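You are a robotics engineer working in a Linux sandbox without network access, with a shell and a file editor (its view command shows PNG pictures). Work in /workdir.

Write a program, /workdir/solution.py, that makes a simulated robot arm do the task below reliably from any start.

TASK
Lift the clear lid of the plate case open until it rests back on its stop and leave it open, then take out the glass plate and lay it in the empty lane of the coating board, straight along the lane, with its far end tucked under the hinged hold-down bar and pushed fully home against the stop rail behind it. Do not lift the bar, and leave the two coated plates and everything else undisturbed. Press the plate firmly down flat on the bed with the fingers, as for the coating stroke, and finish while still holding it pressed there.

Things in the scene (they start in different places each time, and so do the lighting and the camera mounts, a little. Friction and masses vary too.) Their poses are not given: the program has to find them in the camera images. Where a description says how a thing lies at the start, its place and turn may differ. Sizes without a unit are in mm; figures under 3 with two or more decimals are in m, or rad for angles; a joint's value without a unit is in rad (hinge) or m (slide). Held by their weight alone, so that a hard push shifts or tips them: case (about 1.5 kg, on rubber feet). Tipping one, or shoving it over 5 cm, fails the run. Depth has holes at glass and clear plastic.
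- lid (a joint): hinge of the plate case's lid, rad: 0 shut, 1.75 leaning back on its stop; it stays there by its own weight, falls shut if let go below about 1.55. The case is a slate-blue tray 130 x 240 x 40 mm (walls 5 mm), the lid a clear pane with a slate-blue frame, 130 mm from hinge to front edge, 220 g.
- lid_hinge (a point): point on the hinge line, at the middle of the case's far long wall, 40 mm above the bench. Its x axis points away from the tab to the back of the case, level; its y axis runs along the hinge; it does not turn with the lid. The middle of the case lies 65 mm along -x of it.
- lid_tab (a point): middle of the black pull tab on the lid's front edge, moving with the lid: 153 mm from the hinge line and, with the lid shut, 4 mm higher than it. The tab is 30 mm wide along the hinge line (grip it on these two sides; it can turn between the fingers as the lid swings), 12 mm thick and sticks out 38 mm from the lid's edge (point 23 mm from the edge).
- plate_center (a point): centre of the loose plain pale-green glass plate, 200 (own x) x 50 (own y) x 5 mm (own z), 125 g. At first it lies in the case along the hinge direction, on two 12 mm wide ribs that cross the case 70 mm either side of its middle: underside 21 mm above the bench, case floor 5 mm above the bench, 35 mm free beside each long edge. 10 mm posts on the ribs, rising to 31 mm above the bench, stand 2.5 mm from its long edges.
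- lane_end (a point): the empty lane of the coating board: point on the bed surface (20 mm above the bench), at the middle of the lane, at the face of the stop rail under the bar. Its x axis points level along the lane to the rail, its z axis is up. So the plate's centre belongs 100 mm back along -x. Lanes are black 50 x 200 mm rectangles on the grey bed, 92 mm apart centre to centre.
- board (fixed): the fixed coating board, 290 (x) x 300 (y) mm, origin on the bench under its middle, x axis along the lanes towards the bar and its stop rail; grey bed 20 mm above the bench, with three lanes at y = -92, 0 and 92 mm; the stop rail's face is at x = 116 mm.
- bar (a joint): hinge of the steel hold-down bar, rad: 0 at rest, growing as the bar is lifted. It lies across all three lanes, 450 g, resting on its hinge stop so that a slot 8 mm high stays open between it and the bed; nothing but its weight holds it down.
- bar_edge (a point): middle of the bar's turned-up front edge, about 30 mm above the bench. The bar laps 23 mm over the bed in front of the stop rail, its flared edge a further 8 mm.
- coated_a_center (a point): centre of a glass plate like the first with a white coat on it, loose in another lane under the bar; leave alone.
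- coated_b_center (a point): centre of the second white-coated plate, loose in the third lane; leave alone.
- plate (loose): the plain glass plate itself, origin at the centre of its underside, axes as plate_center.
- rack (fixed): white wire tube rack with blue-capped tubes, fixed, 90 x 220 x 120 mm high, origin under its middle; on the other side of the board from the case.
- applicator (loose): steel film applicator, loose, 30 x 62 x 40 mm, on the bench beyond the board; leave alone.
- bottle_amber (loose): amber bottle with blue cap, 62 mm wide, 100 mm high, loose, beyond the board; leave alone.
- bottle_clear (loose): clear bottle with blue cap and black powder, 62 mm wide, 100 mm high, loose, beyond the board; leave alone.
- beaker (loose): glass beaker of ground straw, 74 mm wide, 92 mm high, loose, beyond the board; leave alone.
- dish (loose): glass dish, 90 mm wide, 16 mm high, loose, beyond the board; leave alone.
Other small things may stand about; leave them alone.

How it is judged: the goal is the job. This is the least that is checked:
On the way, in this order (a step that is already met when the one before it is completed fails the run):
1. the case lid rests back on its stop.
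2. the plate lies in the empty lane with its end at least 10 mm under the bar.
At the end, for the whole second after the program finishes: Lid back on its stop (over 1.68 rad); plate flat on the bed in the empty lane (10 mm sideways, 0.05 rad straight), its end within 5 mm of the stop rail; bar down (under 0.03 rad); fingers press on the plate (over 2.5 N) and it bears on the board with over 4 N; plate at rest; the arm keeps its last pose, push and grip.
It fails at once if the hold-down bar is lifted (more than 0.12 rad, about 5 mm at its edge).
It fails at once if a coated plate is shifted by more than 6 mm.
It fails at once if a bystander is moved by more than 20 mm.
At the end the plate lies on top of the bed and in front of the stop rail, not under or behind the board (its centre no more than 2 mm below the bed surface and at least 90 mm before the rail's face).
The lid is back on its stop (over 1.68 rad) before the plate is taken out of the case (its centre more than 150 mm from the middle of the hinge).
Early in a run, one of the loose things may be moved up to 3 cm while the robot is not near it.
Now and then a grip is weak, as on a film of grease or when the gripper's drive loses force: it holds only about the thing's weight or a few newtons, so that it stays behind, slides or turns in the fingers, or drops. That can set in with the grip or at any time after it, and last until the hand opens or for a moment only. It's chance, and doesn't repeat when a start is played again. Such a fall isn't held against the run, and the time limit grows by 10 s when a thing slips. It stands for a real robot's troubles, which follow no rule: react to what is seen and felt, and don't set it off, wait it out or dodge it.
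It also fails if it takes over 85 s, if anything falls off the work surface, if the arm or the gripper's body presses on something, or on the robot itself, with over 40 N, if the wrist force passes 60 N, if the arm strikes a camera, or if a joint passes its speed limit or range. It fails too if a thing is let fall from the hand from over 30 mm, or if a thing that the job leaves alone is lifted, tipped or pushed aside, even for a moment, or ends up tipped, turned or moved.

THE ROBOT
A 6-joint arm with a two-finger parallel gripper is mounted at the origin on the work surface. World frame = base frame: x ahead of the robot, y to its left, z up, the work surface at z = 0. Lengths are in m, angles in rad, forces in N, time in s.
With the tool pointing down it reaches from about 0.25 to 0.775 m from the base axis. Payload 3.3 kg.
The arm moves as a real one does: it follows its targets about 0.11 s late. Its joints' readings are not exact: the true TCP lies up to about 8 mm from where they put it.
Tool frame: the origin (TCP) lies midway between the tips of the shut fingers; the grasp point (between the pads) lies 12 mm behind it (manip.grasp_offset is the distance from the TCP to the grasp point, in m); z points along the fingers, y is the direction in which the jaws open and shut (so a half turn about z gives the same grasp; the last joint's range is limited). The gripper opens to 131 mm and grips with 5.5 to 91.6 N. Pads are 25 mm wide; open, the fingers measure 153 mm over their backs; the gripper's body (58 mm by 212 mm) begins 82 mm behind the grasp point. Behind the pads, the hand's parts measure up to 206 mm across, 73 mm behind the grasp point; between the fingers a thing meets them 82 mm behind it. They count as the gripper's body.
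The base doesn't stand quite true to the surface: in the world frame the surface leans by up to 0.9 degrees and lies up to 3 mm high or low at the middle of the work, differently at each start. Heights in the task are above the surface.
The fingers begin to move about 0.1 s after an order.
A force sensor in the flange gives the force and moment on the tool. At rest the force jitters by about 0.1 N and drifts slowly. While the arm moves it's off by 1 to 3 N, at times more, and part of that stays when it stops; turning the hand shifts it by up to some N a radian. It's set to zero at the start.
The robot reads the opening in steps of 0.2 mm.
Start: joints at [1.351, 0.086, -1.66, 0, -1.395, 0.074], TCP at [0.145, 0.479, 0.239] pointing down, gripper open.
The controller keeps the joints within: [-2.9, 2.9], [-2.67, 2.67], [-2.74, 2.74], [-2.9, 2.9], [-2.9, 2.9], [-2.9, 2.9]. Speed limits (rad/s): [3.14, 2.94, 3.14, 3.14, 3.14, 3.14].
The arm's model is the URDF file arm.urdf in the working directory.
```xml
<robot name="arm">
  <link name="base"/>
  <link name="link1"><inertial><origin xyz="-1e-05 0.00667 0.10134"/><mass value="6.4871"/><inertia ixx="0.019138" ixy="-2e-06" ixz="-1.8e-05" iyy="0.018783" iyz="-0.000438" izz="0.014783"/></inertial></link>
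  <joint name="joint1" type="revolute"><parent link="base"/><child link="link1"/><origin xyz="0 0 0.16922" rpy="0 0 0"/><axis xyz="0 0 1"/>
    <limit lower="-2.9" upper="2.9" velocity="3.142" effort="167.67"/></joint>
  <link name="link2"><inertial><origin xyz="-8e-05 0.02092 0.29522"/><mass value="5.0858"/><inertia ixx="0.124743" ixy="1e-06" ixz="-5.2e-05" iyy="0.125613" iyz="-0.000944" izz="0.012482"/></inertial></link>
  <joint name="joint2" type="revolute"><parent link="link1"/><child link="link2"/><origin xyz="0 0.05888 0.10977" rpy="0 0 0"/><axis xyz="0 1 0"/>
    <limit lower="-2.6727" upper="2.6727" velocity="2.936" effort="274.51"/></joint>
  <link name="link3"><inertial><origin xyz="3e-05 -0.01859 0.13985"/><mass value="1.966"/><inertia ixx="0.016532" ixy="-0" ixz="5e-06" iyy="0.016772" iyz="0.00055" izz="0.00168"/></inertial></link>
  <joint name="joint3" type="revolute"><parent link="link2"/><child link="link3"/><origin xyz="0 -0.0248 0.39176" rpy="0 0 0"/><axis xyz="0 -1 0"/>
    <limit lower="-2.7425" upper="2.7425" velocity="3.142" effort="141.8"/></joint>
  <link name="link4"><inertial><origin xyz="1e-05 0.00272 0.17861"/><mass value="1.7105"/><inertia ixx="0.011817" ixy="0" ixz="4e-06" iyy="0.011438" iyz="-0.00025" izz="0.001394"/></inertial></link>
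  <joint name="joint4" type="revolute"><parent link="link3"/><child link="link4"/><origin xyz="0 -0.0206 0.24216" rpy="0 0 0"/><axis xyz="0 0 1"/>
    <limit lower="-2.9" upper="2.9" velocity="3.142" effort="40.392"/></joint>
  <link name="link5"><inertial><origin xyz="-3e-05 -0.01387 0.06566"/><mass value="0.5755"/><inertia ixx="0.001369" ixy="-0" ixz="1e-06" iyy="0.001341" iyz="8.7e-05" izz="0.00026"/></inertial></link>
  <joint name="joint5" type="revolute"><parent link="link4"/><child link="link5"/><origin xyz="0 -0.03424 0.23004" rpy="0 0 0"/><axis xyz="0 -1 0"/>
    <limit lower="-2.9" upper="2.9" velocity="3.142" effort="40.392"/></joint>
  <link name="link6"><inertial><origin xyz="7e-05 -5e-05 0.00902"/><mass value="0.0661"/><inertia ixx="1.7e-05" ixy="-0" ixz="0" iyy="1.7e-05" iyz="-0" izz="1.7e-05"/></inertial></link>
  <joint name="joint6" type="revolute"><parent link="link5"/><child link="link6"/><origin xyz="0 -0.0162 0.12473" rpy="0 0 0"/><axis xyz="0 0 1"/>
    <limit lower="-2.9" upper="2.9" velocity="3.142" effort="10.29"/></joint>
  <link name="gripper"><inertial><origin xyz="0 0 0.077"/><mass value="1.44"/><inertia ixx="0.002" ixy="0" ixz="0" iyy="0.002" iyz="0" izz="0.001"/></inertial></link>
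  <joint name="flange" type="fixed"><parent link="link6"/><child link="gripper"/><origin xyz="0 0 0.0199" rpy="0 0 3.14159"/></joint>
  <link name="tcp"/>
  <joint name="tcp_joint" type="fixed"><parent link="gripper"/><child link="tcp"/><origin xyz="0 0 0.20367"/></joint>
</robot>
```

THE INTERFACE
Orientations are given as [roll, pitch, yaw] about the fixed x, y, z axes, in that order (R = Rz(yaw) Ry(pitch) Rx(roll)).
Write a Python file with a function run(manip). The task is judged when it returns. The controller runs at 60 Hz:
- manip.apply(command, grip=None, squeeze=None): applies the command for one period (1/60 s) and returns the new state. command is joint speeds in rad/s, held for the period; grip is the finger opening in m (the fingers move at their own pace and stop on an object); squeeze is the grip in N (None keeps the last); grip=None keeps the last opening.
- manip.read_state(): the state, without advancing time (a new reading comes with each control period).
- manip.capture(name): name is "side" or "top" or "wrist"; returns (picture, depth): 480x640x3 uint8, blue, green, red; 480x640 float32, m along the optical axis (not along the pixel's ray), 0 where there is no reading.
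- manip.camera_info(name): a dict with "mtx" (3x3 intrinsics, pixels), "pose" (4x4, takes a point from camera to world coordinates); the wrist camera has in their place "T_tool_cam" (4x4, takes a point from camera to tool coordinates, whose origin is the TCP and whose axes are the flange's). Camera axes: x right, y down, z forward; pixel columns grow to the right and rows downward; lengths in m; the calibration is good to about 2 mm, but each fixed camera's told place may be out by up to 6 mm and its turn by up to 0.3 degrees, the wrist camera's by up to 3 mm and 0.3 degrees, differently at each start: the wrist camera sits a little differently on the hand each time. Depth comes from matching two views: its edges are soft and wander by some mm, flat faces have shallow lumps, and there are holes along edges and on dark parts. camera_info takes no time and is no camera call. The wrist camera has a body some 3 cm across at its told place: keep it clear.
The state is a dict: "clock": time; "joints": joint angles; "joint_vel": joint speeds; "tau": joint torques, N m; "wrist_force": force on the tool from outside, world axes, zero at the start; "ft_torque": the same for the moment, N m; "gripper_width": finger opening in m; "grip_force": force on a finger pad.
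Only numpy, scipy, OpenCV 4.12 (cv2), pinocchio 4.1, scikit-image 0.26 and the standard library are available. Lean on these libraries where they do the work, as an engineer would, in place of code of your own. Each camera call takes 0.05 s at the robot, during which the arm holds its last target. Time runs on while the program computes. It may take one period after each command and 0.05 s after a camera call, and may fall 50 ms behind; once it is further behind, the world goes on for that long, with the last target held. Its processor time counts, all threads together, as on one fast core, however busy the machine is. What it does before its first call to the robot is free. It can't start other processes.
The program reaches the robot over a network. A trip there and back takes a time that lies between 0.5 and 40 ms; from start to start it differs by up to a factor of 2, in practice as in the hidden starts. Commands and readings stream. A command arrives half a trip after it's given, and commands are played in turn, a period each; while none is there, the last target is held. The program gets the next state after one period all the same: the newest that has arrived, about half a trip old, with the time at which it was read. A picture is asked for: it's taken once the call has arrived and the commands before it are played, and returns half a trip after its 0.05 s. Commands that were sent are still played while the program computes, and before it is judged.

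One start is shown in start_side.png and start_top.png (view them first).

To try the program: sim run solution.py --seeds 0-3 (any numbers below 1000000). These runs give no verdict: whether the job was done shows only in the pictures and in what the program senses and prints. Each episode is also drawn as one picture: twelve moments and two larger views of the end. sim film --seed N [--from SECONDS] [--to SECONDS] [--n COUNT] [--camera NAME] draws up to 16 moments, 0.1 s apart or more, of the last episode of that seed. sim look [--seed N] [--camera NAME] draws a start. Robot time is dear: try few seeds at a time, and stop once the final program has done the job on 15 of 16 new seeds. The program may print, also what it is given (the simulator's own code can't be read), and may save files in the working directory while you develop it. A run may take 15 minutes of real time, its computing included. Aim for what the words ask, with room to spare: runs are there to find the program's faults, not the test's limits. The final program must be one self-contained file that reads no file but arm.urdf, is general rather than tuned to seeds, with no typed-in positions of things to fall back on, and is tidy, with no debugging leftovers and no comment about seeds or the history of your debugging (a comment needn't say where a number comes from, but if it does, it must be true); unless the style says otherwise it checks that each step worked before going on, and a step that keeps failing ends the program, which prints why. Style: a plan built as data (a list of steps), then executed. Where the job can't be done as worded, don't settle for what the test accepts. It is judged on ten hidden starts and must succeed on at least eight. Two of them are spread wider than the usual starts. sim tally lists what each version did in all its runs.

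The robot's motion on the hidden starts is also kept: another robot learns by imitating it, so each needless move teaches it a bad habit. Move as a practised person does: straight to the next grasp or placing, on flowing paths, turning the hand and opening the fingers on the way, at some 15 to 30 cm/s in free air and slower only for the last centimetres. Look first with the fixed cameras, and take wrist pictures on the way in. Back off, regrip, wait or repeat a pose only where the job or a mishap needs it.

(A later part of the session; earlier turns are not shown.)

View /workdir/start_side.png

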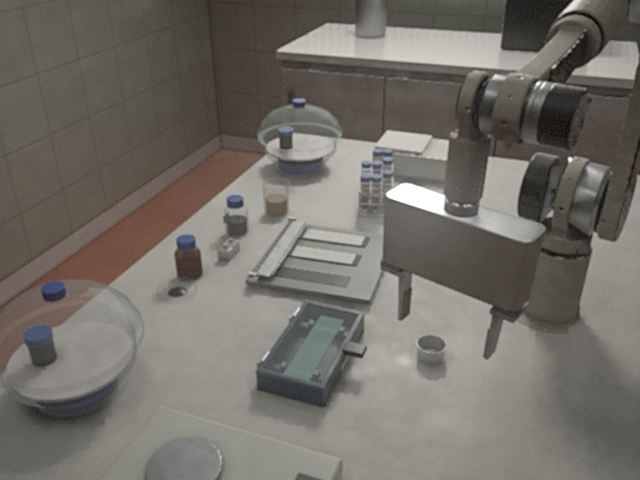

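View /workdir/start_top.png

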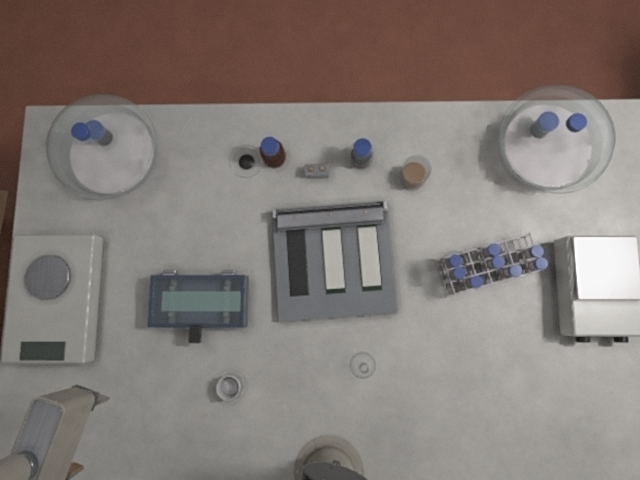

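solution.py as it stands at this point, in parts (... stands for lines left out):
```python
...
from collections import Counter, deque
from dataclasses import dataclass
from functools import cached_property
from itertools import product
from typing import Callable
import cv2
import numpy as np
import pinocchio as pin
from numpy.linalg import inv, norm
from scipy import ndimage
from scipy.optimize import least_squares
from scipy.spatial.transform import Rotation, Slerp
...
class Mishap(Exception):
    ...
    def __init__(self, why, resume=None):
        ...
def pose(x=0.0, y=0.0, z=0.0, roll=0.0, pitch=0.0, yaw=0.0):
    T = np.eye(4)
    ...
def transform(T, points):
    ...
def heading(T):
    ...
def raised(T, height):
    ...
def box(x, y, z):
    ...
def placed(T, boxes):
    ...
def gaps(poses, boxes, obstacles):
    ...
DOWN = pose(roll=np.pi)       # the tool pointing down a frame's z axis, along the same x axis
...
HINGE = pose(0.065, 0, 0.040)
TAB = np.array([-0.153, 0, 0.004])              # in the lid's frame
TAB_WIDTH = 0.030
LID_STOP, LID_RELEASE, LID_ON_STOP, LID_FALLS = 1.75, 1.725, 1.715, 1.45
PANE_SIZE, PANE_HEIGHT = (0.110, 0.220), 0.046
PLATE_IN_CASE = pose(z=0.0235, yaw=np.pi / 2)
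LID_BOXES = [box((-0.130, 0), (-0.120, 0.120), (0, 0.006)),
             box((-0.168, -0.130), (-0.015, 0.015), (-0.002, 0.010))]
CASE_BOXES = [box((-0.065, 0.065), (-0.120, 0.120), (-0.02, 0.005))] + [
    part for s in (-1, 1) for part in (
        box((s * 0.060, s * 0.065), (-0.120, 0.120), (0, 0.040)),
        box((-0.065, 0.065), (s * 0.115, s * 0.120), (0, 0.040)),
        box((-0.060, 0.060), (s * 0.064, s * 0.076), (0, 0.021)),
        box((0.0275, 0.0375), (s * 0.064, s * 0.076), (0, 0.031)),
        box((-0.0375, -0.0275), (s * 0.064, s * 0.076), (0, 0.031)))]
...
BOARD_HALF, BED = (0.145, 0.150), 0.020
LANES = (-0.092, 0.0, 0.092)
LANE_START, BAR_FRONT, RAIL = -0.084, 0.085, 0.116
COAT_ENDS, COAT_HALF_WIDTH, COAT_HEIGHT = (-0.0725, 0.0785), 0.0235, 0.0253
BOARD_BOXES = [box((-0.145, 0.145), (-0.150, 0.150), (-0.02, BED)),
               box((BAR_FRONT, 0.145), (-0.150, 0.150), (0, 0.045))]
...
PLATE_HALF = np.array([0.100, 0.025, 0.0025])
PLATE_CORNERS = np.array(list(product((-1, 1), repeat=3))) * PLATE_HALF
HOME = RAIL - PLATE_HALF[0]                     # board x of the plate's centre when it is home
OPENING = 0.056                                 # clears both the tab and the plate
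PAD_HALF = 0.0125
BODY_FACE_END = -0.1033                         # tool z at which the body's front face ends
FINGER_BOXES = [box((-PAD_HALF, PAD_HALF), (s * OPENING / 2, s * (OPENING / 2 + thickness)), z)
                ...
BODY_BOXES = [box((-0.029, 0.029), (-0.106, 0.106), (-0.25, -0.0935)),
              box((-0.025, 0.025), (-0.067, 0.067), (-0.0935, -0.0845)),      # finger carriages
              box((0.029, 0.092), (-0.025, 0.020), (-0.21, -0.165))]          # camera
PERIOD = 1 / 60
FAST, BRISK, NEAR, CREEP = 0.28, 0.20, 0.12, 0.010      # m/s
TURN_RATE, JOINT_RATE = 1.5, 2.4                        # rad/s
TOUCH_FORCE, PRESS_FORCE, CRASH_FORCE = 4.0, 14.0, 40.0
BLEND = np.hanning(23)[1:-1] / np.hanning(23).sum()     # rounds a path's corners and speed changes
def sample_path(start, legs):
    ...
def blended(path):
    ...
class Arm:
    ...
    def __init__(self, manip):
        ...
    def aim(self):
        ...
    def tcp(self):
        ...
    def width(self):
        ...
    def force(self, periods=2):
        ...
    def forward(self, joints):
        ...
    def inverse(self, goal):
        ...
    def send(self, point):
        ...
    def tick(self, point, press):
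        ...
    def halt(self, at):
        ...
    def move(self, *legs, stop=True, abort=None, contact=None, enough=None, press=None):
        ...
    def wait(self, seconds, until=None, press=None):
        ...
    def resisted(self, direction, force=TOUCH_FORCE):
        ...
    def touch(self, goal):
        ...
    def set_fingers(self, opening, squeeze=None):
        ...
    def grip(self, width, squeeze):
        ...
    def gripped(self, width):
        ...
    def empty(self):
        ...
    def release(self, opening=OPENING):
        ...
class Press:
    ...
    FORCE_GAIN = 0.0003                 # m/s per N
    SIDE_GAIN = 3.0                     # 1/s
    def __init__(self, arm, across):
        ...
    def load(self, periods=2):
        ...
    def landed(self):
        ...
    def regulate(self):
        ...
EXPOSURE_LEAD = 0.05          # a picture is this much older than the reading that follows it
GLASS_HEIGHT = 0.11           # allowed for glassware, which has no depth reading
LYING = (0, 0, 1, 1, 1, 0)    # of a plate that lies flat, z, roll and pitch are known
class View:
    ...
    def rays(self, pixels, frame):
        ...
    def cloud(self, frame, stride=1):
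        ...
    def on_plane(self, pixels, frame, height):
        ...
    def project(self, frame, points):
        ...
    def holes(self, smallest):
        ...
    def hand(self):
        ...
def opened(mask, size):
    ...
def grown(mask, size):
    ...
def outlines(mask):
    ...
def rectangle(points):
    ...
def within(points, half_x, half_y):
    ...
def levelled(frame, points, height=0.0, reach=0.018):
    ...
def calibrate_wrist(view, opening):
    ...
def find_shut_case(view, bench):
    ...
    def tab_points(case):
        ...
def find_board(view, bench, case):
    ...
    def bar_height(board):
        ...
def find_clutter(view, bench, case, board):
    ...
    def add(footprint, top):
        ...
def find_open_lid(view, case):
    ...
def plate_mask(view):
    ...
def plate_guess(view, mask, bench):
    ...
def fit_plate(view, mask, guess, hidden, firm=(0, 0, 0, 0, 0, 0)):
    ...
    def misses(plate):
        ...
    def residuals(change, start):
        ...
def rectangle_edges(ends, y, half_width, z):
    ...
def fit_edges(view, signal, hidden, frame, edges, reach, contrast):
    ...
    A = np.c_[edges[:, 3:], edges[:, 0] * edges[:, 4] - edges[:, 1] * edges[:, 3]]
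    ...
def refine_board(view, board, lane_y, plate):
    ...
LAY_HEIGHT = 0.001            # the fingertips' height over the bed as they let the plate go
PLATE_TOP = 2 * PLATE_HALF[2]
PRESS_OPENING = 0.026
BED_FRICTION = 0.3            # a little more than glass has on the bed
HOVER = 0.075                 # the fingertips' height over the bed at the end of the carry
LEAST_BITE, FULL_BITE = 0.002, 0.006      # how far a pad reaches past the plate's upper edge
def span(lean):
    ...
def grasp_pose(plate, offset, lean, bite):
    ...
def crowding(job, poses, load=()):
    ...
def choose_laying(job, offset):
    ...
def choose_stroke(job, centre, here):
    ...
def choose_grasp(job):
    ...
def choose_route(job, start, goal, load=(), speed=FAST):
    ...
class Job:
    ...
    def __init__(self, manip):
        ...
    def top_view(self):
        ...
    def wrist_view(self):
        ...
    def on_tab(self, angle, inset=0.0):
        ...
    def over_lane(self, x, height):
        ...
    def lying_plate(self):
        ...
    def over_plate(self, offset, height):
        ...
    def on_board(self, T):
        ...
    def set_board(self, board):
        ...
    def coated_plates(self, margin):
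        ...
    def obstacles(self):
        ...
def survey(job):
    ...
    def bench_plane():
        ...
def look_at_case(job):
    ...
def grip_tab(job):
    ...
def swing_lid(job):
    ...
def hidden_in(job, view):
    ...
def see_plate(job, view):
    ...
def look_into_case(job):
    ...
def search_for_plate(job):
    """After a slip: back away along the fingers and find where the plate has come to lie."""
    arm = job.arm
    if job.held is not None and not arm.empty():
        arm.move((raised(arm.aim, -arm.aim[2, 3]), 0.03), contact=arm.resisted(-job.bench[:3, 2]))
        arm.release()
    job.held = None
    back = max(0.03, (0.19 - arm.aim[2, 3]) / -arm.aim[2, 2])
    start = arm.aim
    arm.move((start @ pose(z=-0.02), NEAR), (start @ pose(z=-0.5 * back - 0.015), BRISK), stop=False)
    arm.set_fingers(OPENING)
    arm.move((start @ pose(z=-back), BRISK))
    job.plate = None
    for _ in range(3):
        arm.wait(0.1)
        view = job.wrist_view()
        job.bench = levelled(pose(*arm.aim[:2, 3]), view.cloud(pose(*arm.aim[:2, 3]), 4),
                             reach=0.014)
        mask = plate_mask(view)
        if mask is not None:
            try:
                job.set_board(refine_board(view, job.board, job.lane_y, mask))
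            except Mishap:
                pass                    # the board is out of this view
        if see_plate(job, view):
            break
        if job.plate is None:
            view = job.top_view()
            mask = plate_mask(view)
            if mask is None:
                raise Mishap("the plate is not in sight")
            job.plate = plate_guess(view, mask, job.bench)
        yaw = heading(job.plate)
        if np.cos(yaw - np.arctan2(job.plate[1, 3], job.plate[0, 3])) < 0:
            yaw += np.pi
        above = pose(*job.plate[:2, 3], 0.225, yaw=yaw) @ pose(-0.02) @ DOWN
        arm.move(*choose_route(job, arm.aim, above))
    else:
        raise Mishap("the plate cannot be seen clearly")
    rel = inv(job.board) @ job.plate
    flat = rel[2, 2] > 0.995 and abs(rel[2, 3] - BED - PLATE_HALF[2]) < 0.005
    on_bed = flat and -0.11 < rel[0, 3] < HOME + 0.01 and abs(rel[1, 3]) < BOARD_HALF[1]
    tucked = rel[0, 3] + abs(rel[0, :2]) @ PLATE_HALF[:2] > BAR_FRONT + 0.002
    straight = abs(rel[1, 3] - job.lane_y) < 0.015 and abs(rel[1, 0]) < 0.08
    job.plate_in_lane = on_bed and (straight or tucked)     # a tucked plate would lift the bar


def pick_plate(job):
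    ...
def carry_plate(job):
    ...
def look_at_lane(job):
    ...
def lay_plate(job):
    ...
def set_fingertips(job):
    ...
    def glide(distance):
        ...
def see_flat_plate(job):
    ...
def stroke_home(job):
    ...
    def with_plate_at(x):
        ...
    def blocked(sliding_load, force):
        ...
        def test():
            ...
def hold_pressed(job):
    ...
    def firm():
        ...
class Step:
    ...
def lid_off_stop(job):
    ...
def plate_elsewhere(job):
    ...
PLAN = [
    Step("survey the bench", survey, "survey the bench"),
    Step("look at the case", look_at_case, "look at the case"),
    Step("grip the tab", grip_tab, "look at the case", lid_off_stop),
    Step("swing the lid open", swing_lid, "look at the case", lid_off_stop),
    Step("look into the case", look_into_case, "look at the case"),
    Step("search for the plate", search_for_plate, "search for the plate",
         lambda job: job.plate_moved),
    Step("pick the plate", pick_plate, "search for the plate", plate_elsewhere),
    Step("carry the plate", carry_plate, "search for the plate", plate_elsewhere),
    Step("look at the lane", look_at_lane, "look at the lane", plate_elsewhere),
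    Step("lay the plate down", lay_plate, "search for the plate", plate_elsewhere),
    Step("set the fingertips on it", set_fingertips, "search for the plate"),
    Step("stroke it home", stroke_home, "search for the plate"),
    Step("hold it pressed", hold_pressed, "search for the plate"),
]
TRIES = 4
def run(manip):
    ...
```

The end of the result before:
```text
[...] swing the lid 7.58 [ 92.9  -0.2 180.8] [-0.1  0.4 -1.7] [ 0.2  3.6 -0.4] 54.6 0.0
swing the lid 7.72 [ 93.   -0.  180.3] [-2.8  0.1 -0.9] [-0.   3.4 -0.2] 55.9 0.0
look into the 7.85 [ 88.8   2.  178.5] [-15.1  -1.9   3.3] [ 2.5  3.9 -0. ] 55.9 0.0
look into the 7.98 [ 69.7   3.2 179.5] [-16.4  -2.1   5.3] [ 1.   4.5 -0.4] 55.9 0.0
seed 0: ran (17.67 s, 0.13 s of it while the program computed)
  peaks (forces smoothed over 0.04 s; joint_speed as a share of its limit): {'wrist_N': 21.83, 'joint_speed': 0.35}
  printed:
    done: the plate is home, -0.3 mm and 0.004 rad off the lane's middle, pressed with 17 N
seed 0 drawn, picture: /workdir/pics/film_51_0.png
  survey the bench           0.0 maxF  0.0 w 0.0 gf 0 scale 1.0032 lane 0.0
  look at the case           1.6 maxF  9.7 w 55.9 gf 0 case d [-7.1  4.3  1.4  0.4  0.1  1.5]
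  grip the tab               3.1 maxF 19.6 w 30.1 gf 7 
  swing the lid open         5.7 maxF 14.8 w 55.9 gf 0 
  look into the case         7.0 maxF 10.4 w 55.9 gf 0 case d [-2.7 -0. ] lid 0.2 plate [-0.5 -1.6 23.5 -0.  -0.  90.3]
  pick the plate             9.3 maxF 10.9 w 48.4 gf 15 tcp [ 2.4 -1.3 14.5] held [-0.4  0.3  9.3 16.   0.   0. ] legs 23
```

```bash
cd /workdir; python rep.py 4 | sed -n 5,12p; python rep.py 4 11.0 11.8 2 case | tail -n +17; sim film --seed 4 --from 11.1 --to 12.2 --n 8 --camera wrist
```

```text
  look into the case         9.2 maxF  6.9 w 55.9 gf 0 case d [-0.4 -0.3] lid -0.1 plate [  0.7  -1.2  23.5   0.    0.  -90. ]
  pick the plate            11.4 maxF 12.8 w 48.2 gf 15 tcp [ 4.  -1.7 14.5] held [ -0.3  -0.4   9.5 -17.    0.   -0. ] legs 23
  carry the plate           11.7 maxF  8.0 w 44.4 gf 1 
  search for the plate      13.1 maxF  6.9 w 55.9 gf 0 plate in case [  2.2  -1.3  22.   -0.3  -0.1 -89.8] board [ -33.3 -379.8   26.    -0.2    0.1  -77.4] False
  pick the plate            15.1 maxF 15.5 w 48.2 gf 15 tcp [ 4.1 -0.9 14.7] held [  0.3   0.4   7.3 -18.   -0.   -0. ] legs 23
  carry the plate           17.7 maxF  6.9 w 48.2 gf 15 
  look at the lane          17.7 maxF  0.0 w 0.0 gf 0 board d [1.3 7.1 3.  0.2 0.1 1.4] held [  1.1   0.2   7.4 -17.   -0.1   0. ]
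  lay the plate down        18.9 maxF  4.9 w 54.3 gf 0 tcp [-40.5  -0.1   1.9   0. ] plate [-40.   0.   0.] F [0.1 3.7 0.6]
pick the plate11.04 [ 3.4 -1.5 16. ] [ 0.   0.4 -1.5] [4.  4.2 0.8] 55.9 0.0
pick the plate11.07 [ 3.5 -1.5 15.7] [ 0.   0.3 -1.5] [4.5 4.1 0.9] 55.9 0.0
pick the plate11.11 [ 3.6 -1.5 15.3] [ 0.   0.3 -1.4] [4.2 3.9 0.6] 55.9 0.0
pick the plate11.14 [ 3.7 -1.5 15. ] [ 0.   0.3 -1.4] [4.4 4.  0.9] 55.9 0.0
pick the plate11.18 [ 3.8 -1.5 14.7] [ 0.   0.3 -1.3] [3.8 4.3 2.2] 55.9 0.7
pick the plate11.21 [ 3.8 -1.5 14.5] [ 0.   0.4 -1.3] [1.3 5.2 8.7] 55.9 4.0
pick the plate11.24 [ 3.9 -1.6 14.4] [-0.   0.   0.1] [-1.1  7.  10.6] 55.9 4.9
pick the plate11.28 [ 3.9 -1.6 14.5] [-0.1  0.1  0. ] [-1.5  7.8  9.6] 55.9 4.1
pick the plate11.31 [ 3.9 -1.6 14.5] [-0.1  0.1  0. ] [-1.1  7.7  9.1] 55.9 4.2
pick the plate11.34 [ 4.  -1.6 14.5] [-0.2  0.1  0. ] [4.4 4.1 1. ] 53.4 0.6
pick the plate11.38 [ 4.  -1.7 14.5] [-0.2  0.1  0. ] [3.7 4.3 0.9] 49.1 1.3
pick the plate11.41 [ 4.  -1.7 14.5] [-0.2  0.2  0. ] [3.8 4.7 1.5] 48.2 15.0
pick the plate11.44 [ 4.  -1.7 14.5] [-0.2  0.2 -0. ] [3.8 4.6 1.2] 48.2 15.0
carry the plat11.47 [ 4.  -1.7 14.5] [-0.2  0.2  0. ] [4.  4.6 1.3] 48.2 15.0
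carry the plat11.51 [ 4.  -1.7 14.5] [-0.2  0.2  0.1] [4.1 4.6 1.2] 48.2 15.0
carry the plat11.54 [ 4.  -1.7 14.5] [-0.2  0.2  0.4] [3.8 4.7 1.1] 48.2 15.0
carry the plat11.57 [ 4.1 -1.7 14.5] [-0.3  0.2  0.9] [3.7 4.5 1.2] 46.9 0.3
carry the plat11.61 [ 4.1 -1.7 14.6] [-0.3  0.2  1.8] [4.3 4.6 1. ] 45.5 2.7
carry the plat11.64 [ 4.1 -1.8 14.6] [-0.4  0.3  3.2] [4.6 4.3 0.6] 44.9 1.6
carry the plat11.68 [ 4.2 -1.9 14.7] [-0.5  0.4  4.8] [4.8 4.2 0.9] 44.7 1.7
carry the plat11.71 [ 4.4 -2.1 15. ] [-0.6  0.6  6.6] [ 4.6  4.1 -0.1] 44.5 1.1
search for the11.74 [ 4.5 -2.  15.7] [-0.7  0.5  7. ] [ 4.2  4.1 -0.3] 44.4 1.0
search for the11.78 [ 4.4 -1.6 17. ] [-0.7  0.1  5.8] [ 4.1  4.2 -0.6] 44.4 0.9
picture: /workdir/pics/part_0_4.png
```

View /workdir/pics/part_0_4.png

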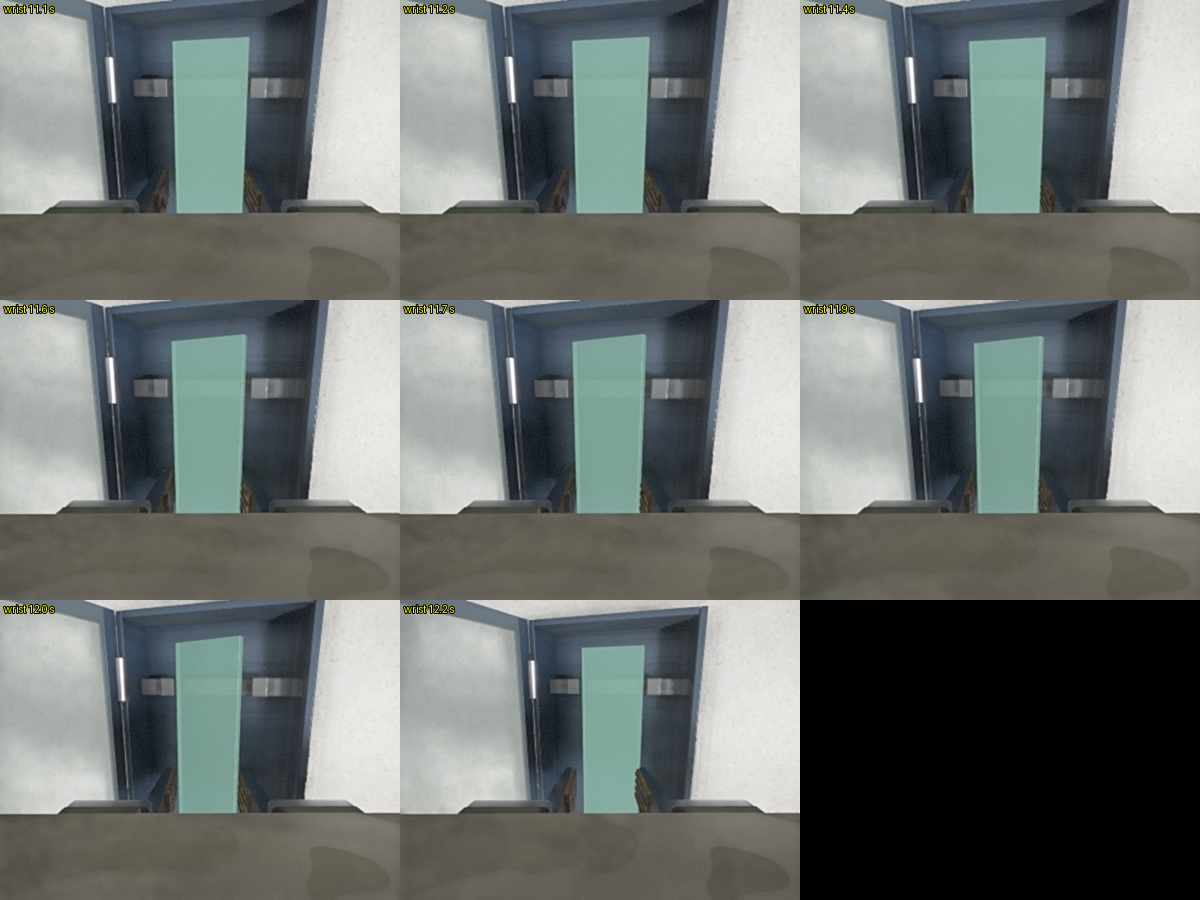

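```bash
cd /workdir; python - <<'E'
s=open('solution.py').read()
def rep(a,b):
    global s
    assert s.count(a)==1,(s.count(a),a)
    s=s.replace(a,b)
rep('''    if job.held is not None and not arm.empty():
        arm.move((raised(arm.aim, -arm.aim[2, 3]), 0.03), contact=arm.resisted(-job.bench[:3, 2]))
        arm.release()
    job.held = None
''','''    if job.held is not None:
        if not arm.wait(0.1, until=arm.empty):          # what is still held is set down first
            arm.move((raised(arm.aim, -arm.aim[2, 3]), 0.02),
                     contact=arm.resisted(-job.bench[:3, 2]))
        arm.release()
        job.held = None
''')
open('solution.py','w').write(s)
E
awk 'length>100{print FILENAME": "FNR": "length}' solution.py; sed -n '/^# -* choosing poses/,$p' solution.py
```

```text
solution.py: 7: 101
solution.py: 116: 103
solution.py: 462: 102
solution.py: 631: 101
solution.py: 920: 101
solution.py: 963: 101
# ---------------------------------------------------------------- choosing poses

LAY_HEIGHT = 0.001            # the fingertips' height over the bed as they let the plate go
PLATE_TOP = 2 * PLATE_HALF[2]
PRESS_OPENING = 0.026
BED_FRICTION = 0.3            # a little more than glass has on the bed
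HOVER = 0.075                 # the fingertips' height over the bed at the end of the carry
LEAST_BITE, FULL_BITE = 0.002, 0.006      # how far a pad reaches past the plate's upper edge


def span(lean):
    """The plate's width between pads that lean against it by this angle."""
    return 2 * (PLATE_HALF[1] * np.cos(lean) + PLATE_HALF[2] * abs(np.sin(lean)))


def grasp_pose(plate, offset, lean, bite):
    edge = PLATE_HALF[2] * np.cos(lean) - PLATE_HALF[1] * abs(np.sin(lean))
    return plate @ pose(offset, roll=lean) @ pose(z=edge - bite) @ DOWN


def crowding(job, poses, load=()):
    """A cost for each pose that brings the hand's body or its load near the lid or the clutter."""
    room = gaps(poses, BODY_BOXES + list(load), job.clutter + placed(job.lid, LID_BOXES)).min((1, 2))
    return 3e4 * np.maximum(0, 0.010 - room) ** 2


def choose_laying(job, offset):
    """(cost, board x of the plate's centre) for laying down a plate held `offset` ahead of it."""
    centres = BAR_FRONT - PLATE_HALF[0] - 0.009 - np.arange(0, 0.095, 0.01)
    costs = crowding(job, [job.over_lane(x + offset, LAY_HEIGHT) for x in centres],
                     load=[(pose(-offset, 0, -0.01), PLATE_HALF + (0.01, 0, 0.008))])
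    return min(zip(costs + 5 * (HOME - centres), centres))


def choose_stroke(job, centre, here):
    """(offset from the plate's centre, turn of the hand) with room to stroke the plate home.

    The hand would rather start from the offset `here`.
    """
    options = []
    for offset, turn in product((here, -0.03, -0.06, 0.03), (0, -0.5, 0.5, -1.0, 1.0)):
        poses = [job.over_lane(x + offset, PLATE_TOP) @ pose(yaw=turn)
                 for x in np.linspace(centre, HOME + 0.015, 10)]
        effort = 5 * abs(offset) + 5 * abs(offset - here) + abs(turn)
        options.append((crowding(job, poses).max() + effort, offset, turn))
    return min(options)[1:]


def choose_grasp(job):
    """The (offset along the plate, lean) of the most upright and central grasp that has room."""
    leans = np.radians(np.arange(-30, 30.5, 1.0))
    near = [b for b in job.obstacles()
            if gaps([job.plate], [box((-0.13, 0.13), (-0.15, 0.15), (-0.03, 0.25))], [b]) < 0]
    best = (np.inf,)
    for offset in (0.0, -0.02, 0.02, -0.04, 0.04, -0.06, 0.06):
        cost = 15 * abs(offset)
        if cost > best[0]:
            break
        poses = [grasp_pose(job.plate, offset, lean, LEAST_BITE) for lean in leans]
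        fingers = gaps(poses, FINGER_BOXES, near)
        body = gaps(poses, BODY_BOXES, near) - 0.004
        overlap = np.maximum(0, -np.concatenate([fingers, body], 1)).max(1).sum(1)
        costs = cost + choose_laying(job, offset)[0] + 2 * abs(leans) + 1000 * overlap
        best = min(best, (costs.min(), offset, leans[costs.argmin()]))
    return best[1:]


def choose_route(job, start, goal, load=(), speed=FAST):
    """Legs along the quickest curve from `start` to `goal` that keeps hand and `load` in free air.

    The curves bow towards the arm's base or upwards, and turn the hand early or late.
    """
    boxes = BODY_BOXES + FINGER_BOXES + list(load)
    lowest = min(start[2, 3], goal[2, 3])
    obstacles = [(T, half) for T, half in job.obstacles()
                 if T[2, 3] + abs(T[2, :3]) @ half > lowest - 0.05] + placed(job.lid, LID_BOXES)
    wanted = min(0.015, gaps([start, goal], boxes, obstacles).min() - 0.002)
    a, b = start[:3, 3], goal[:3, 3]
    s = np.linspace(0, 1, 21)[:, None]
    turn = pin.log3(start[:3, :3].T @ goal[:3, :3])
    turns = []
    for window in ((0, 1), (0.25, 1), (0, 0.7), (0.25, 0.75), (0.45, 1)):
        shares = np.interp(s, window, (0, 1))
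        turns.append((start[:3, :3] @ Rotation.from_rotvec(shares * turn).as_matrix(),
                      np.diff(shares[:, 0]) * norm(turn) / TURN_RATE))
    routes = []
    for along, inwards, up in product((0.5, 0.85), (0, 0.06, 0.12, 0.18), (0, 0.07, 0.14, 0.30)):
        control = a + along * (b - a)
        control[:2] *= 1 - inwards / norm(control[:2])
        control[2] = max(a[2], b[2]) + up
        points = (1 - s) ** 2 * a + 2 * s * (1 - s) * control + s ** 2 * b
        travel = norm(np.diff(points, axis=0), axis=1) / speed
        if norm(points[:, :2], axis=1).min() > min(0.28, norm(a[:2]), norm(b[:2])) - 0.001:
            routes += [(np.maximum(travel, turning).sum() + travel.sum(), points, rotations)
                       for rotations, turning in turns]
    best = (-np.inf, None)
    for _, points, rotations in sorted(routes, key=lambda route: route[0]):
        path = np.tile(np.eye(4), (len(s), 1, 1))
        path[:, :3, :3], path[:, :3, 3] = rotations, points
        room = gaps(path, boxes, obstacles).min()
        if room > best[0]:
            best = (room, path)
        if room >= wanted:
            break
    return [(T, speed) for T in best[1][1:]]


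# ---------------------------------------------------------------- the job

class Job:
    """The robot and what it knows of the scene so far."""

    def __init__(self, manip):
        self.manip = manip
        self.arm = Arm(manip)
        self.mount = self.depth_scale = None            # of the wrist camera
        self.bench = self.case = self.lid = self.board = self.lane_y = None
        self.clutter = []
        self.lid_angle, self.lid_moved = 0.0, False
        self.plate = None               # its pose when last seen or set down
        self.plate_moved = self.plate_in_lane = False
        self.held = None                # its pose in the tool frame while it is gripped
        self.carry = None               # legs from the grasp to over the lane
        self.press = None

    def top_view(self):
        info = self.manip.camera_info("top")
        return View(*self.manip.capture("top"), info["mtx"], info["pose"])

    def wrist_view(self):
        """A wrist picture, with the arm's pose at its exposure, so the arm need not stand still."""
        before = self.arm.state
        image, depth = self.manip.capture("wrist")
        after = self.manip.read_state()
        times = before["clock"], after["clock"]
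        joints = [np.interp(times[1] - EXPOSURE_LEAD, times, pair)
                  for pair in zip(before["joints"], after["joints"])]
        tool = self.arm.forward(joints)
        return View(image, depth * self.depth_scale, self.manip.camera_info("wrist")["mtx"],
                    tool @ self.mount, tool)

    def on_tab(self, angle, inset=0.0):
        """The upright tool pose that holds the tab with the lid at this angle."""
        x, _, z = transform(HINGE @ pose(pitch=angle), TAB + (inset, 0, 0))
        return self.case @ pose(x, 0, z - self.manip.grasp_offset) @ DOWN

    def over_lane(self, x, height):
        return self.board @ pose(x, self.lane_y, BED + height) @ DOWN

    def lying_plate(self):
        """The plate's pose on the bed, in the board's frame, with its x towards the bar."""
        rel = inv(self.board) @ self.plate
        return pose(*rel[:2, 3], BED + PLATE_HALF[2], yaw=np.arctan(rel[1, 0] / rel[0, 0]))

    def over_plate(self, offset, height):
        return self.board @ self.lying_plate() @ pose(offset, 0, PLATE_HALF[2] + height) @ DOWN

    def on_board(self, T):
        return (inv(self.board) @ T)[:3, 3]

    def set_board(self, board):
        """Adopt a closer measurement of the board; the clutter was seen with it and follows it."""
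        shift = board[:3, 3] - self.board[:3, 3]
        self.clutter = placed(pose(*shift), self.clutter)
        self.board = board

    def coated_plates(self, margin):
        return placed(self.board, [box((LANE_START, RAIL), (y - 0.027, y + 0.027),
                                       (0, COAT_HEIGHT + margin))
                                   for y in LANES if y != self.lane_y])

    def obstacles(self):
        return (placed(self.bench, [box((-1, 1), (-1, 1), (-0.1, 0))]) + self.clutter
                + placed(self.case, CASE_BOXES) + placed(self.lid, LID_BOXES)
                + placed(self.board, BOARD_BOXES) + self.coated_plates(0.005))


def survey(job):
    info = job.manip.camera_info("wrist")
    hand = View(*job.manip.capture("wrist"), info["mtx"], info["T_tool_cam"])
    job.mount, job.depth_scale = calibrate_wrist(hand, job.arm.width)
    view = job.top_view()

    def bench_plane():
        middle = pose(0.5)
        points = view.cloud(middle, 4)
        return levelled(middle, points[within(points, 0.35, 0.55)], reach=0.035)

    # The bench's height is known better than the top camera's depth scale.
    view.depth = view.depth * view.camera[2, 3] / (view.camera[2, 3] - bench_plane()[2, 3])
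    job.bench = bench_plane()
    job.case, misfit = find_shut_case(view, job.bench)
    if misfit > 0.03:
        raise Mishap("the shut case is not in sight")
    job.board, job.lane_y = find_board(view, job.bench, job.case)
    job.clutter = find_clutter(view, job.bench, job.case, job.board)


def look_at_case(job):
    arm = job.arm
    if job.lid_moved:
        arm.release()
        arm.move((pose(*(-0.03 * job.case[:3, 0])) @ raised(arm.aim, 0.01), BRISK), stop=False)
    arm.set_fingers(OPENING)
    start, high = arm.aim, job.case @ pose(-0.040, 0, 0.215) @ DOWN
    legs = []
    for share in np.linspace(0, 1, 7)[1:]:      # bowed outwards, round the arm's own base
        T = pin.SE3.Interpolate(pin.SE3(start), pin.SE3(high), share).homogeneous
        T[:3, 3] = start[:3, 3] + share * (high - start)[:3, 3]
        T[:2, 3] *= max(1.0, min(0.34, norm(high[:2, 3])) / norm(T[:2, 3]))
        legs.append((T, FAST))
    arm.move(*legs, (job.case @ pose(-0.055, 0, 0.160) @ DOWN, 0.16), stop=False)
    view = job.wrist_view()
    bench = levelled(job.case, view.cloud(job.case, 4))
    case, misfit = find_shut_case(view, bench)
    if job.lid_moved and misfit > 0.06:
        job.lid_angle = LID_STOP        # it did not fall shut; the next look measures it
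        return
    job.lid_angle = 0.0
    if misfit < 0.06:
        job.case = case
    if misfit > 0.008:
        raise Mishap("the lid is not wholly in sight")


def grip_tab(job):
    arm = job.arm
    tab = job.on_tab(job.lid_angle)
    if job.lid_angle > 0:
        arm.move(*choose_route(job, arm.aim, raised(tab, 0.06)), stop=False)
    arm.move((raised(tab, 0.045), BRISK), (raised(tab, 0.015), NEAR), (tab, 0.07), stop=False)
    arm.wait(0.25)
    arm.grip(TAB_WIDTH, 7)
    job.lid_moved = True
    if not arm.gripped(TAB_WIDTH):
        raise Mishap("the fingers missed the tab")


def swing_lid(job):
    arm = job.arm
    angles = np.linspace(job.lid_angle, LID_RELEASE, 30)[1:]
    speeds = np.interp(angles, [0, 0.3, 1.4, LID_RELEASE], [0.08, 0.18, 0.18, 0.08])
    # The arm swings a little wide of a curve; a tighter arc keeps it from tugging at the case.
    insets = np.interp(angles, [0, 0.15, 1.1, 1.6], [0, 0.0015, 0.0025, 0])
    if arm.move(*zip(map(job.on_tab, angles, insets), speeds), abort=arm.empty):
        raise Mishap("the tab slipped out of the fingers")
    arm.release()
    arm.move((pose(*(-0.035 * job.case[:3, 0])) @ raised(arm.aim, 0.005), BRISK), stop=False)


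def hidden_in(job, view):
    """The wrist pixels where the hand or the bar may hide the plate."""
    bar = [(x, y, 0.03) for x, y in product((BAR_FRONT - 0.004, 0.15), (-0.15, 0.15))]
    corners = np.int32(np.round(view.project(job.board, np.array(bar)[[0, 1, 3, 2]])))
    return cv2.fillConvexPoly(np.uint8(view.hand), corners, 1) > 0


def see_plate(job, view):
    """Locate the free plate in a wrist view. Returns True if it was seen whole and clearly."""
    mask = plate_mask(view)
    if mask is None:
        return False
    plate, agreement = fit_plate(view, mask, plate_guess(view, mask, job.bench),
                                 hidden_in(job, view))
    if plate[:3, 0] @ job.arm.aim[:3, 0] < 0:
        plate = plate @ pose(yaw=np.pi)
    job.plate = plate
    ends = np.int32(view.project(plate, np.array([(-0.1, 0, 0), (0.1, 0, 0)])))
    ends = np.clip(ends, 0, (639, 479))
    return agreement > 0.7 and not view.hand[ends[:, 1], ends[:, 0]].any()


def look_into_case(job):
    arm = job.arm
    outwards = np.sign(job.case[:3, 1] @ job.case[:3, 3])
    job.plate = job.case @ PLATE_IN_CASE @ pose(yaw=0 if outwards > 0 else np.pi)
    grasp = grasp_pose(job.plate, 0, outwards * np.radians(-17), 0)
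    arm.move((grasp @ pose(-0.02, 0, -0.19), FAST), (grasp @ pose(-0.015, 0, -0.14), 0.16),
             stop=False)
    view = job.wrist_view()
    job.lid, job.lid_angle = find_open_lid(view, job.case)
    if LID_FALLS < job.lid_angle < LID_ON_STOP:         # it may still be sinking back
        arm.wait(0.8)
        view = job.wrist_view()
        job.lid, job.lid_angle = find_open_lid(view, job.case)
    if job.lid_angle < LID_ON_STOP:
        raise Mishap(f"the lid is at {job.lid_angle:.2f} rad, not on its stop",
                     resume="grip the tab" if job.lid_angle > LID_FALLS else None)
    moved = inv(job.case) @ job.lid
    job.case = job.case @ HINGE @ pose(moved[0, 3] - HINGE[0, 3], yaw=-moved[0, 1]) @ inv(HINGE)
    job.bench = job.case
    mask = plate_mask(view)
    if mask is None:
        job.plate_moved = True
        return
    on_ribs = job.case @ PLATE_IN_CASE @ pose(yaw=0 if outwards > 0 else np.pi)
    job.plate, agreement = fit_plate(view, mask, on_ribs, view.hand, firm=LYING)
    job.plate_moved = agreement < 0.8


def search_for_plate(job):
    """After a slip: back away along the fingers and find where the plate has come to lie."""
    arm = job.arm
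    if job.held is not None:
        if not arm.wait(0.1, until=arm.empty):          # what is still held is set down first
            arm.move((raised(arm.aim, -arm.aim[2, 3]), 0.02),
                     contact=arm.resisted(-job.bench[:3, 2]))
        arm.release()
        job.held = None
    back = max(0.03, (0.19 - arm.aim[2, 3]) / -arm.aim[2, 2])
    start = arm.aim
    arm.move((start @ pose(z=-0.02), NEAR), (start @ pose(z=-0.5 * back - 0.015), BRISK), stop=False)
    arm.set_fingers(OPENING)
    arm.move((start @ pose(z=-back), BRISK))
    job.plate = None
    for _ in range(3):
        arm.wait(0.1)
        view = job.wrist_view()
        job.bench = levelled(pose(*arm.aim[:2, 3]), view.cloud(pose(*arm.aim[:2, 3]), 4),
                             reach=0.014)
        mask = plate_mask(view)
        if mask is not None:
            try:
                job.set_board(refine_board(view, job.board, job.lane_y, mask))
            except Mishap:
                pass                    # the board is out of this view
        if see_plate(job, view):
            break
        if job.plate is None:
            view = job.top_view()
            mask = plate_mask(view)
            if mask is None:
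                raise Mishap("the plate is not in sight")
            job.plate = plate_guess(view, mask, job.bench)
        yaw = heading(job.plate)
        if np.cos(yaw - np.arctan2(job.plate[1, 3], job.plate[0, 3])) < 0:
            yaw += np.pi
        above = pose(*job.plate[:2, 3], 0.225, yaw=yaw) @ pose(-0.02) @ DOWN
        arm.move(*choose_route(job, arm.aim, above))
    else:
        raise Mishap("the plate cannot be seen clearly")
    rel = inv(job.board) @ job.plate
    flat = rel[2, 2] > 0.995 and abs(rel[2, 3] - BED - PLATE_HALF[2]) < 0.005
    on_bed = flat and -0.11 < rel[0, 3] < HOME + 0.01 and abs(rel[1, 3]) < BOARD_HALF[1]
    tucked = rel[0, 3] + abs(rel[0, :2]) @ PLATE_HALF[:2] > BAR_FRONT + 0.002
    straight = abs(rel[1, 3] - job.lane_y) < 0.015 and abs(rel[1, 0]) < 0.08
    job.plate_in_lane = on_bed and (straight or tucked)     # a tucked plate would lift the bar


def pick_plate(job):
    arm = job.arm
    offset, lean = choose_grasp(job)
    ready = grasp_pose(job.plate, offset, lean, -0.002)
    # The fingers go as deep as they can, but stay off a coated plate that they would drag along.
    depths = [grasp_pose(job.plate, offset, lean, bite) for bite in np.linspace(0.003, FULL_BITE, 7)]
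    free = gaps(depths, FINGER_BOXES, job.coated_plates(0.001)).min((1, 2)) > 0
    deepest = depths[max(0, free.sum() - 1)]
    if job.plate_moved:
        arm.move(*choose_route(job, arm.aim, ready @ pose(z=-0.10)), stop=False)
    job.plate_moved = True
    arm.move((ready @ pose(z=-0.05), BRISK), (ready @ pose(z=-0.012), NEAR), (ready, 0.05),
             stop=False)
    arm.touch(deepest)
    arm.grip(span(lean), 15 if abs(lean) > 0.1 else 25)
    arm.wait(PERIOD)

    # The carry is worked out while the fingers close.
    grasp = arm.aim
    job.held = inv(grasp) @ job.plate
    clear = raised(grasp, 0.040) @ pose(z=-0.030)
    _, centre = choose_laying(job, offset)
    route = choose_route(job, clear, job.over_lane(centre + offset, HOVER + 0.03),
                         load=[(job.held, PLATE_HALF)], speed=0.24)
    job.carry = [(raised(grasp, 0.018), 0.07), (clear, 0.16), *route,
                 (job.over_lane(centre + offset, HOVER - 0.015), 0.14)]
    if not arm.gripped(span(lean)):
        raise Mishap("the fingers missed the plate")


def carry_plate(job):
    if job.arm.move(*job.carry, stop=False, abort=job.arm.empty):
        raise Mishap("the plate slipped out of the fingers")


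def look_at_lane(job):
    view = job.wrist_view()
    mask = plate_mask(view)
    if mask is None or job.arm.empty():
        raise Mishap("the plate is not in the hand", resume="search for the plate")
    plate, _ = fit_plate(view, mask, view.tool @ job.held, view.hand, firm=(0, 0, 1, 0, 0, 1))
    job.held = inv(view.tool) @ plate
    try:
        job.set_board(refine_board(view, job.board, job.lane_y, mask))
    except Mishap:
        job.arm.move((job.over_lane(-0.03, HOVER + 0.05), NEAR))
        raise


def lay_plate(job):
    arm = job.arm
    offset = -job.held[0, 3]
    _, centre = choose_laying(job, offset)
    x = centre + offset
    here = job.on_board(arm.aim)
    height = HOVER if abs(here[0] - x) > 0.015 else min(here[2] - BED - 0.015, HOVER)
    down = -job.board[:3, 2]
    struck = arm.move((job.over_lane(x, height), NEAR), (job.over_lane(x, 0.016), NEAR),
                      (job.over_lane(x, 0.007), 0.06), stop=False, abort=arm.empty,
                      contact=arm.resisted(down, 12))
    if arm.empty():
        raise Mishap("the plate slipped out of the fingers")
    if not struck:
        struck = arm.move((job.over_lane(x, LAY_HEIGHT), 0.02), stop=False,
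                          contact=arm.resisted(down))
        arm.wait(0.15)
    arm.release()
    job.held = None
    if struck and job.on_board(arm.tcp)[2] > BED + 0.007:
        raise Mishap("the plate came down askew")
    job.plate = job.board @ pose(centre, job.lane_y, BED + PLATE_HALF[2])
    job.plate_in_lane = True


def set_fingertips(job):
    """Bring the fingertips over the lying plate, see how it lies, and land them on it."""
    arm = job.arm
    centre = job.on_board(job.plate)[0]
    x, _, z = job.on_board(arm.aim)
    beside_plate = z < BED + HOVER
    offset, turn = choose_stroke(job, centre, np.clip(x - centre, -0.06, 0.03) * beside_plate)
    hand = pose(yaw=turn)
    over = job.over_plate(offset, 0.007) @ hand
    if beside_plate:
        arm.move((job.over_lane(x, PLATE_TOP + 0.007), 0.07), stop=False)
        if not arm.wait(0.8, until=lambda: job.on_board(arm.tcp)[2] > BED + PLATE_TOP):
            raise Mishap("the hand did not rise over the plate")
        arm.set_fingers(PRESS_OPENING, 30)
        arm.move(*choose_route(job, arm.aim, over, speed=NEAR), stop=False)
        arm.wait(0.1)
    else:
        arm.set_fingers(PRESS_OPENING, 30)
        arm.move(*choose_route(job, arm.aim, raised(over, HOVER)), (raised(over, 0.02), BRISK),
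                 (over, 0.06))

    job.plate = see_flat_plate(job)
    if abs(job.on_board(job.plate)[1] - job.lane_y) > 0.04:
        raise Mishap("the plate does not lie in the lane")

    # Landing on the way forwards lets the joints' friction reverse before the tips bear down.
    # A plate that is nearly home leaves no room for that.
    forwards = job.lying_plate()[0, 3] < HOME - 0.020

    def glide(distance):
        return job.over_plate(offset + distance * forwards, 0.0035) @ hand

    arm.move((glide(0.004), 0.04), stop=False)
    arm.move((glide(0.006), 0.015), stop=False)
    job.press = Press(arm, job.board[:3, 1])
    if not (arm.move((glide(0.015), 0.015), stop=False, press=job.press, enough=job.press.landed)
            or arm.wait(0.4 if forwards else 1.0, until=job.press.landed, press=job.press)):
        arm.halt(arm.tcp)
        raise Mishap("the plate was not felt under the fingers")
    if abs(job.on_board(job.press.landing)[2] - BED - PLATE_TOP) > 0.003:
        arm.halt(arm.tcp)
        raise Mishap("the fingers are not on the flat plate")


def see_flat_plate(job):
    """The pose of the plate that lies on the bed, from as much of it as the wrist sees."""
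    view = job.wrist_view()
    mask = plate_mask(view)
    if mask is None:
        raise Mishap("the plate is not under the hand")
    return fit_plate(view, mask, job.board @ job.lying_plate(), hidden_in(job, view), firm=LYING)[0]


def stroke_home(job):
    arm, press = job.arm, job.press
    plate = job.lying_plate()
    hand = inv(job.board) @ press.landing
    hand[:3, :3] = (inv(job.board) @ arm.aim)[:3, :3]
    hand[2, 3] = job.on_board(arm.aim)[2]

    def with_plate_at(x):
        return job.board @ pose(x, job.lane_y, plate[2, 3]) @ inv(plate) @ hand

    forwards = job.board[:3, 0]

    def blocked(sliding_load, force):
        """A test for more drag than the bed's friction explains."""
        def test():
            rise = press.load() - sliding_load
            return -rise @ forwards - BED_FRICTION * max(0, rise[2]) > force
        return test

    askew = abs(plate[1, 3] - job.lane_y) > 0.004 or abs(heading(plate)) > 0.02
    if plate[0, 3] > HOME - 0.002 and not askew:
        return
    felt, drag = False, np.zeros(3)
    if plate[0, 3] < HOME - 0.020 or askew:
        felt = arm.move((with_plate_at(HOME - 0.007), 0.06), stop=False, press=press,
                        contact=blocked(drag, 7))
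        drag = press.load(12)
    if not (felt or arm.move((with_plate_at(HOME + 0.012), CREEP), press=press,
                             contact=blocked(drag, 3.5))):
        arm.halt(arm.tcp)
        raise Mishap("the stop rail was not felt")
    short = (with_plate_at(HOME) - arm.tcp)[:3, 3] @ forwards
    if short > 0.004:
        raise Mishap(f"the plate seems to have stopped {short * 1000:.0f} mm before the rail")
    job.plate = job.board @ pose(HOME, job.lane_y, plate[2, 3])


def hold_pressed(job):
    arm, press = job.arm, job.press
    rel = inv(job.board) @ see_flat_plate(job)
    side, turn = rel[1, 3] - job.lane_y, np.arcsin(rel[1, 0])
    if abs(side) > 0.006 or abs(turn) > 0.03:
        raise Mishap("the plate is not straight in the lane")

    def firm():
        return 0.7 * PRESS_FORCE < press.load(12)[2] < 1.8 * PRESS_FORCE

    arm.wait(0.2)
    if not firm():
        arm.wait(2.0, until=firm, press=press)
        arm.wait(0.3)
    if not firm():
        raise Mishap("the press does not settle")
    print(f"done: the plate is home, {side * 1000:.1f} mm and {turn:.3f} rad off the lane's middle,"
          f" pressed with {press.load(12)[2]:.0f} N")


# ---------------------------------------------------------------- the plan

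@dataclass(frozen=True)
class Step:
    name: str
    action: Callable
    fallback: str                                   # the step to go on from after a mishap
    needed: Callable = lambda job: True


def lid_off_stop(job):
    return job.lid_angle < LID_ON_STOP


def plate_elsewhere(job):
    return not job.plate_in_lane


PLAN = [
    Step("survey the bench", survey, "survey the bench"),
    Step("look at the case", look_at_case, "look at the case"),
    Step("grip the tab", grip_tab, "look at the case", lid_off_stop),
    Step("swing the lid open", swing_lid, "look at the case", lid_off_stop),
    Step("look into the case", look_into_case, "look at the case"),
    Step("search for the plate", search_for_plate, "search for the plate",
         lambda job: job.plate_moved),
    Step("pick the plate", pick_plate, "search for the plate", plate_elsewhere),
    Step("carry the plate", carry_plate, "search for the plate", plate_elsewhere),
    Step("look at the lane", look_at_lane, "look at the lane", plate_elsewhere),
    Step("lay the plate down", lay_plate, "search for the plate", plate_elsewhere),
    Step("set the fingertips on it", set_fingertips, "search for the plate"),
    Step("stroke it home", stroke_home, "search for the plate"),
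    Step("hold it pressed", hold_pressed, "search for the plate"),
]
TRIES = 4


def run(manip):
    job = Job(manip)
    names = [step.name for step in PLAN]
    failures = Counter()
    index = 0
    while index < len(PLAN):
        step = PLAN[index]
        try:
            if step.needed(job):
                step.action(job)
            index += 1
        except Mishap as mishap:
            failures[step.name] += 1
            print(f"{job.arm.state['clock']:.1f} s, {step.name}: {mishap}")
            if failures[step.name] == TRIES:
                print(f"giving up: '{step.name}' failed {TRIES} times")
                job.arm.wait(0.4)
                return
            index = names.index(mishap.resume or step.fallback)
```

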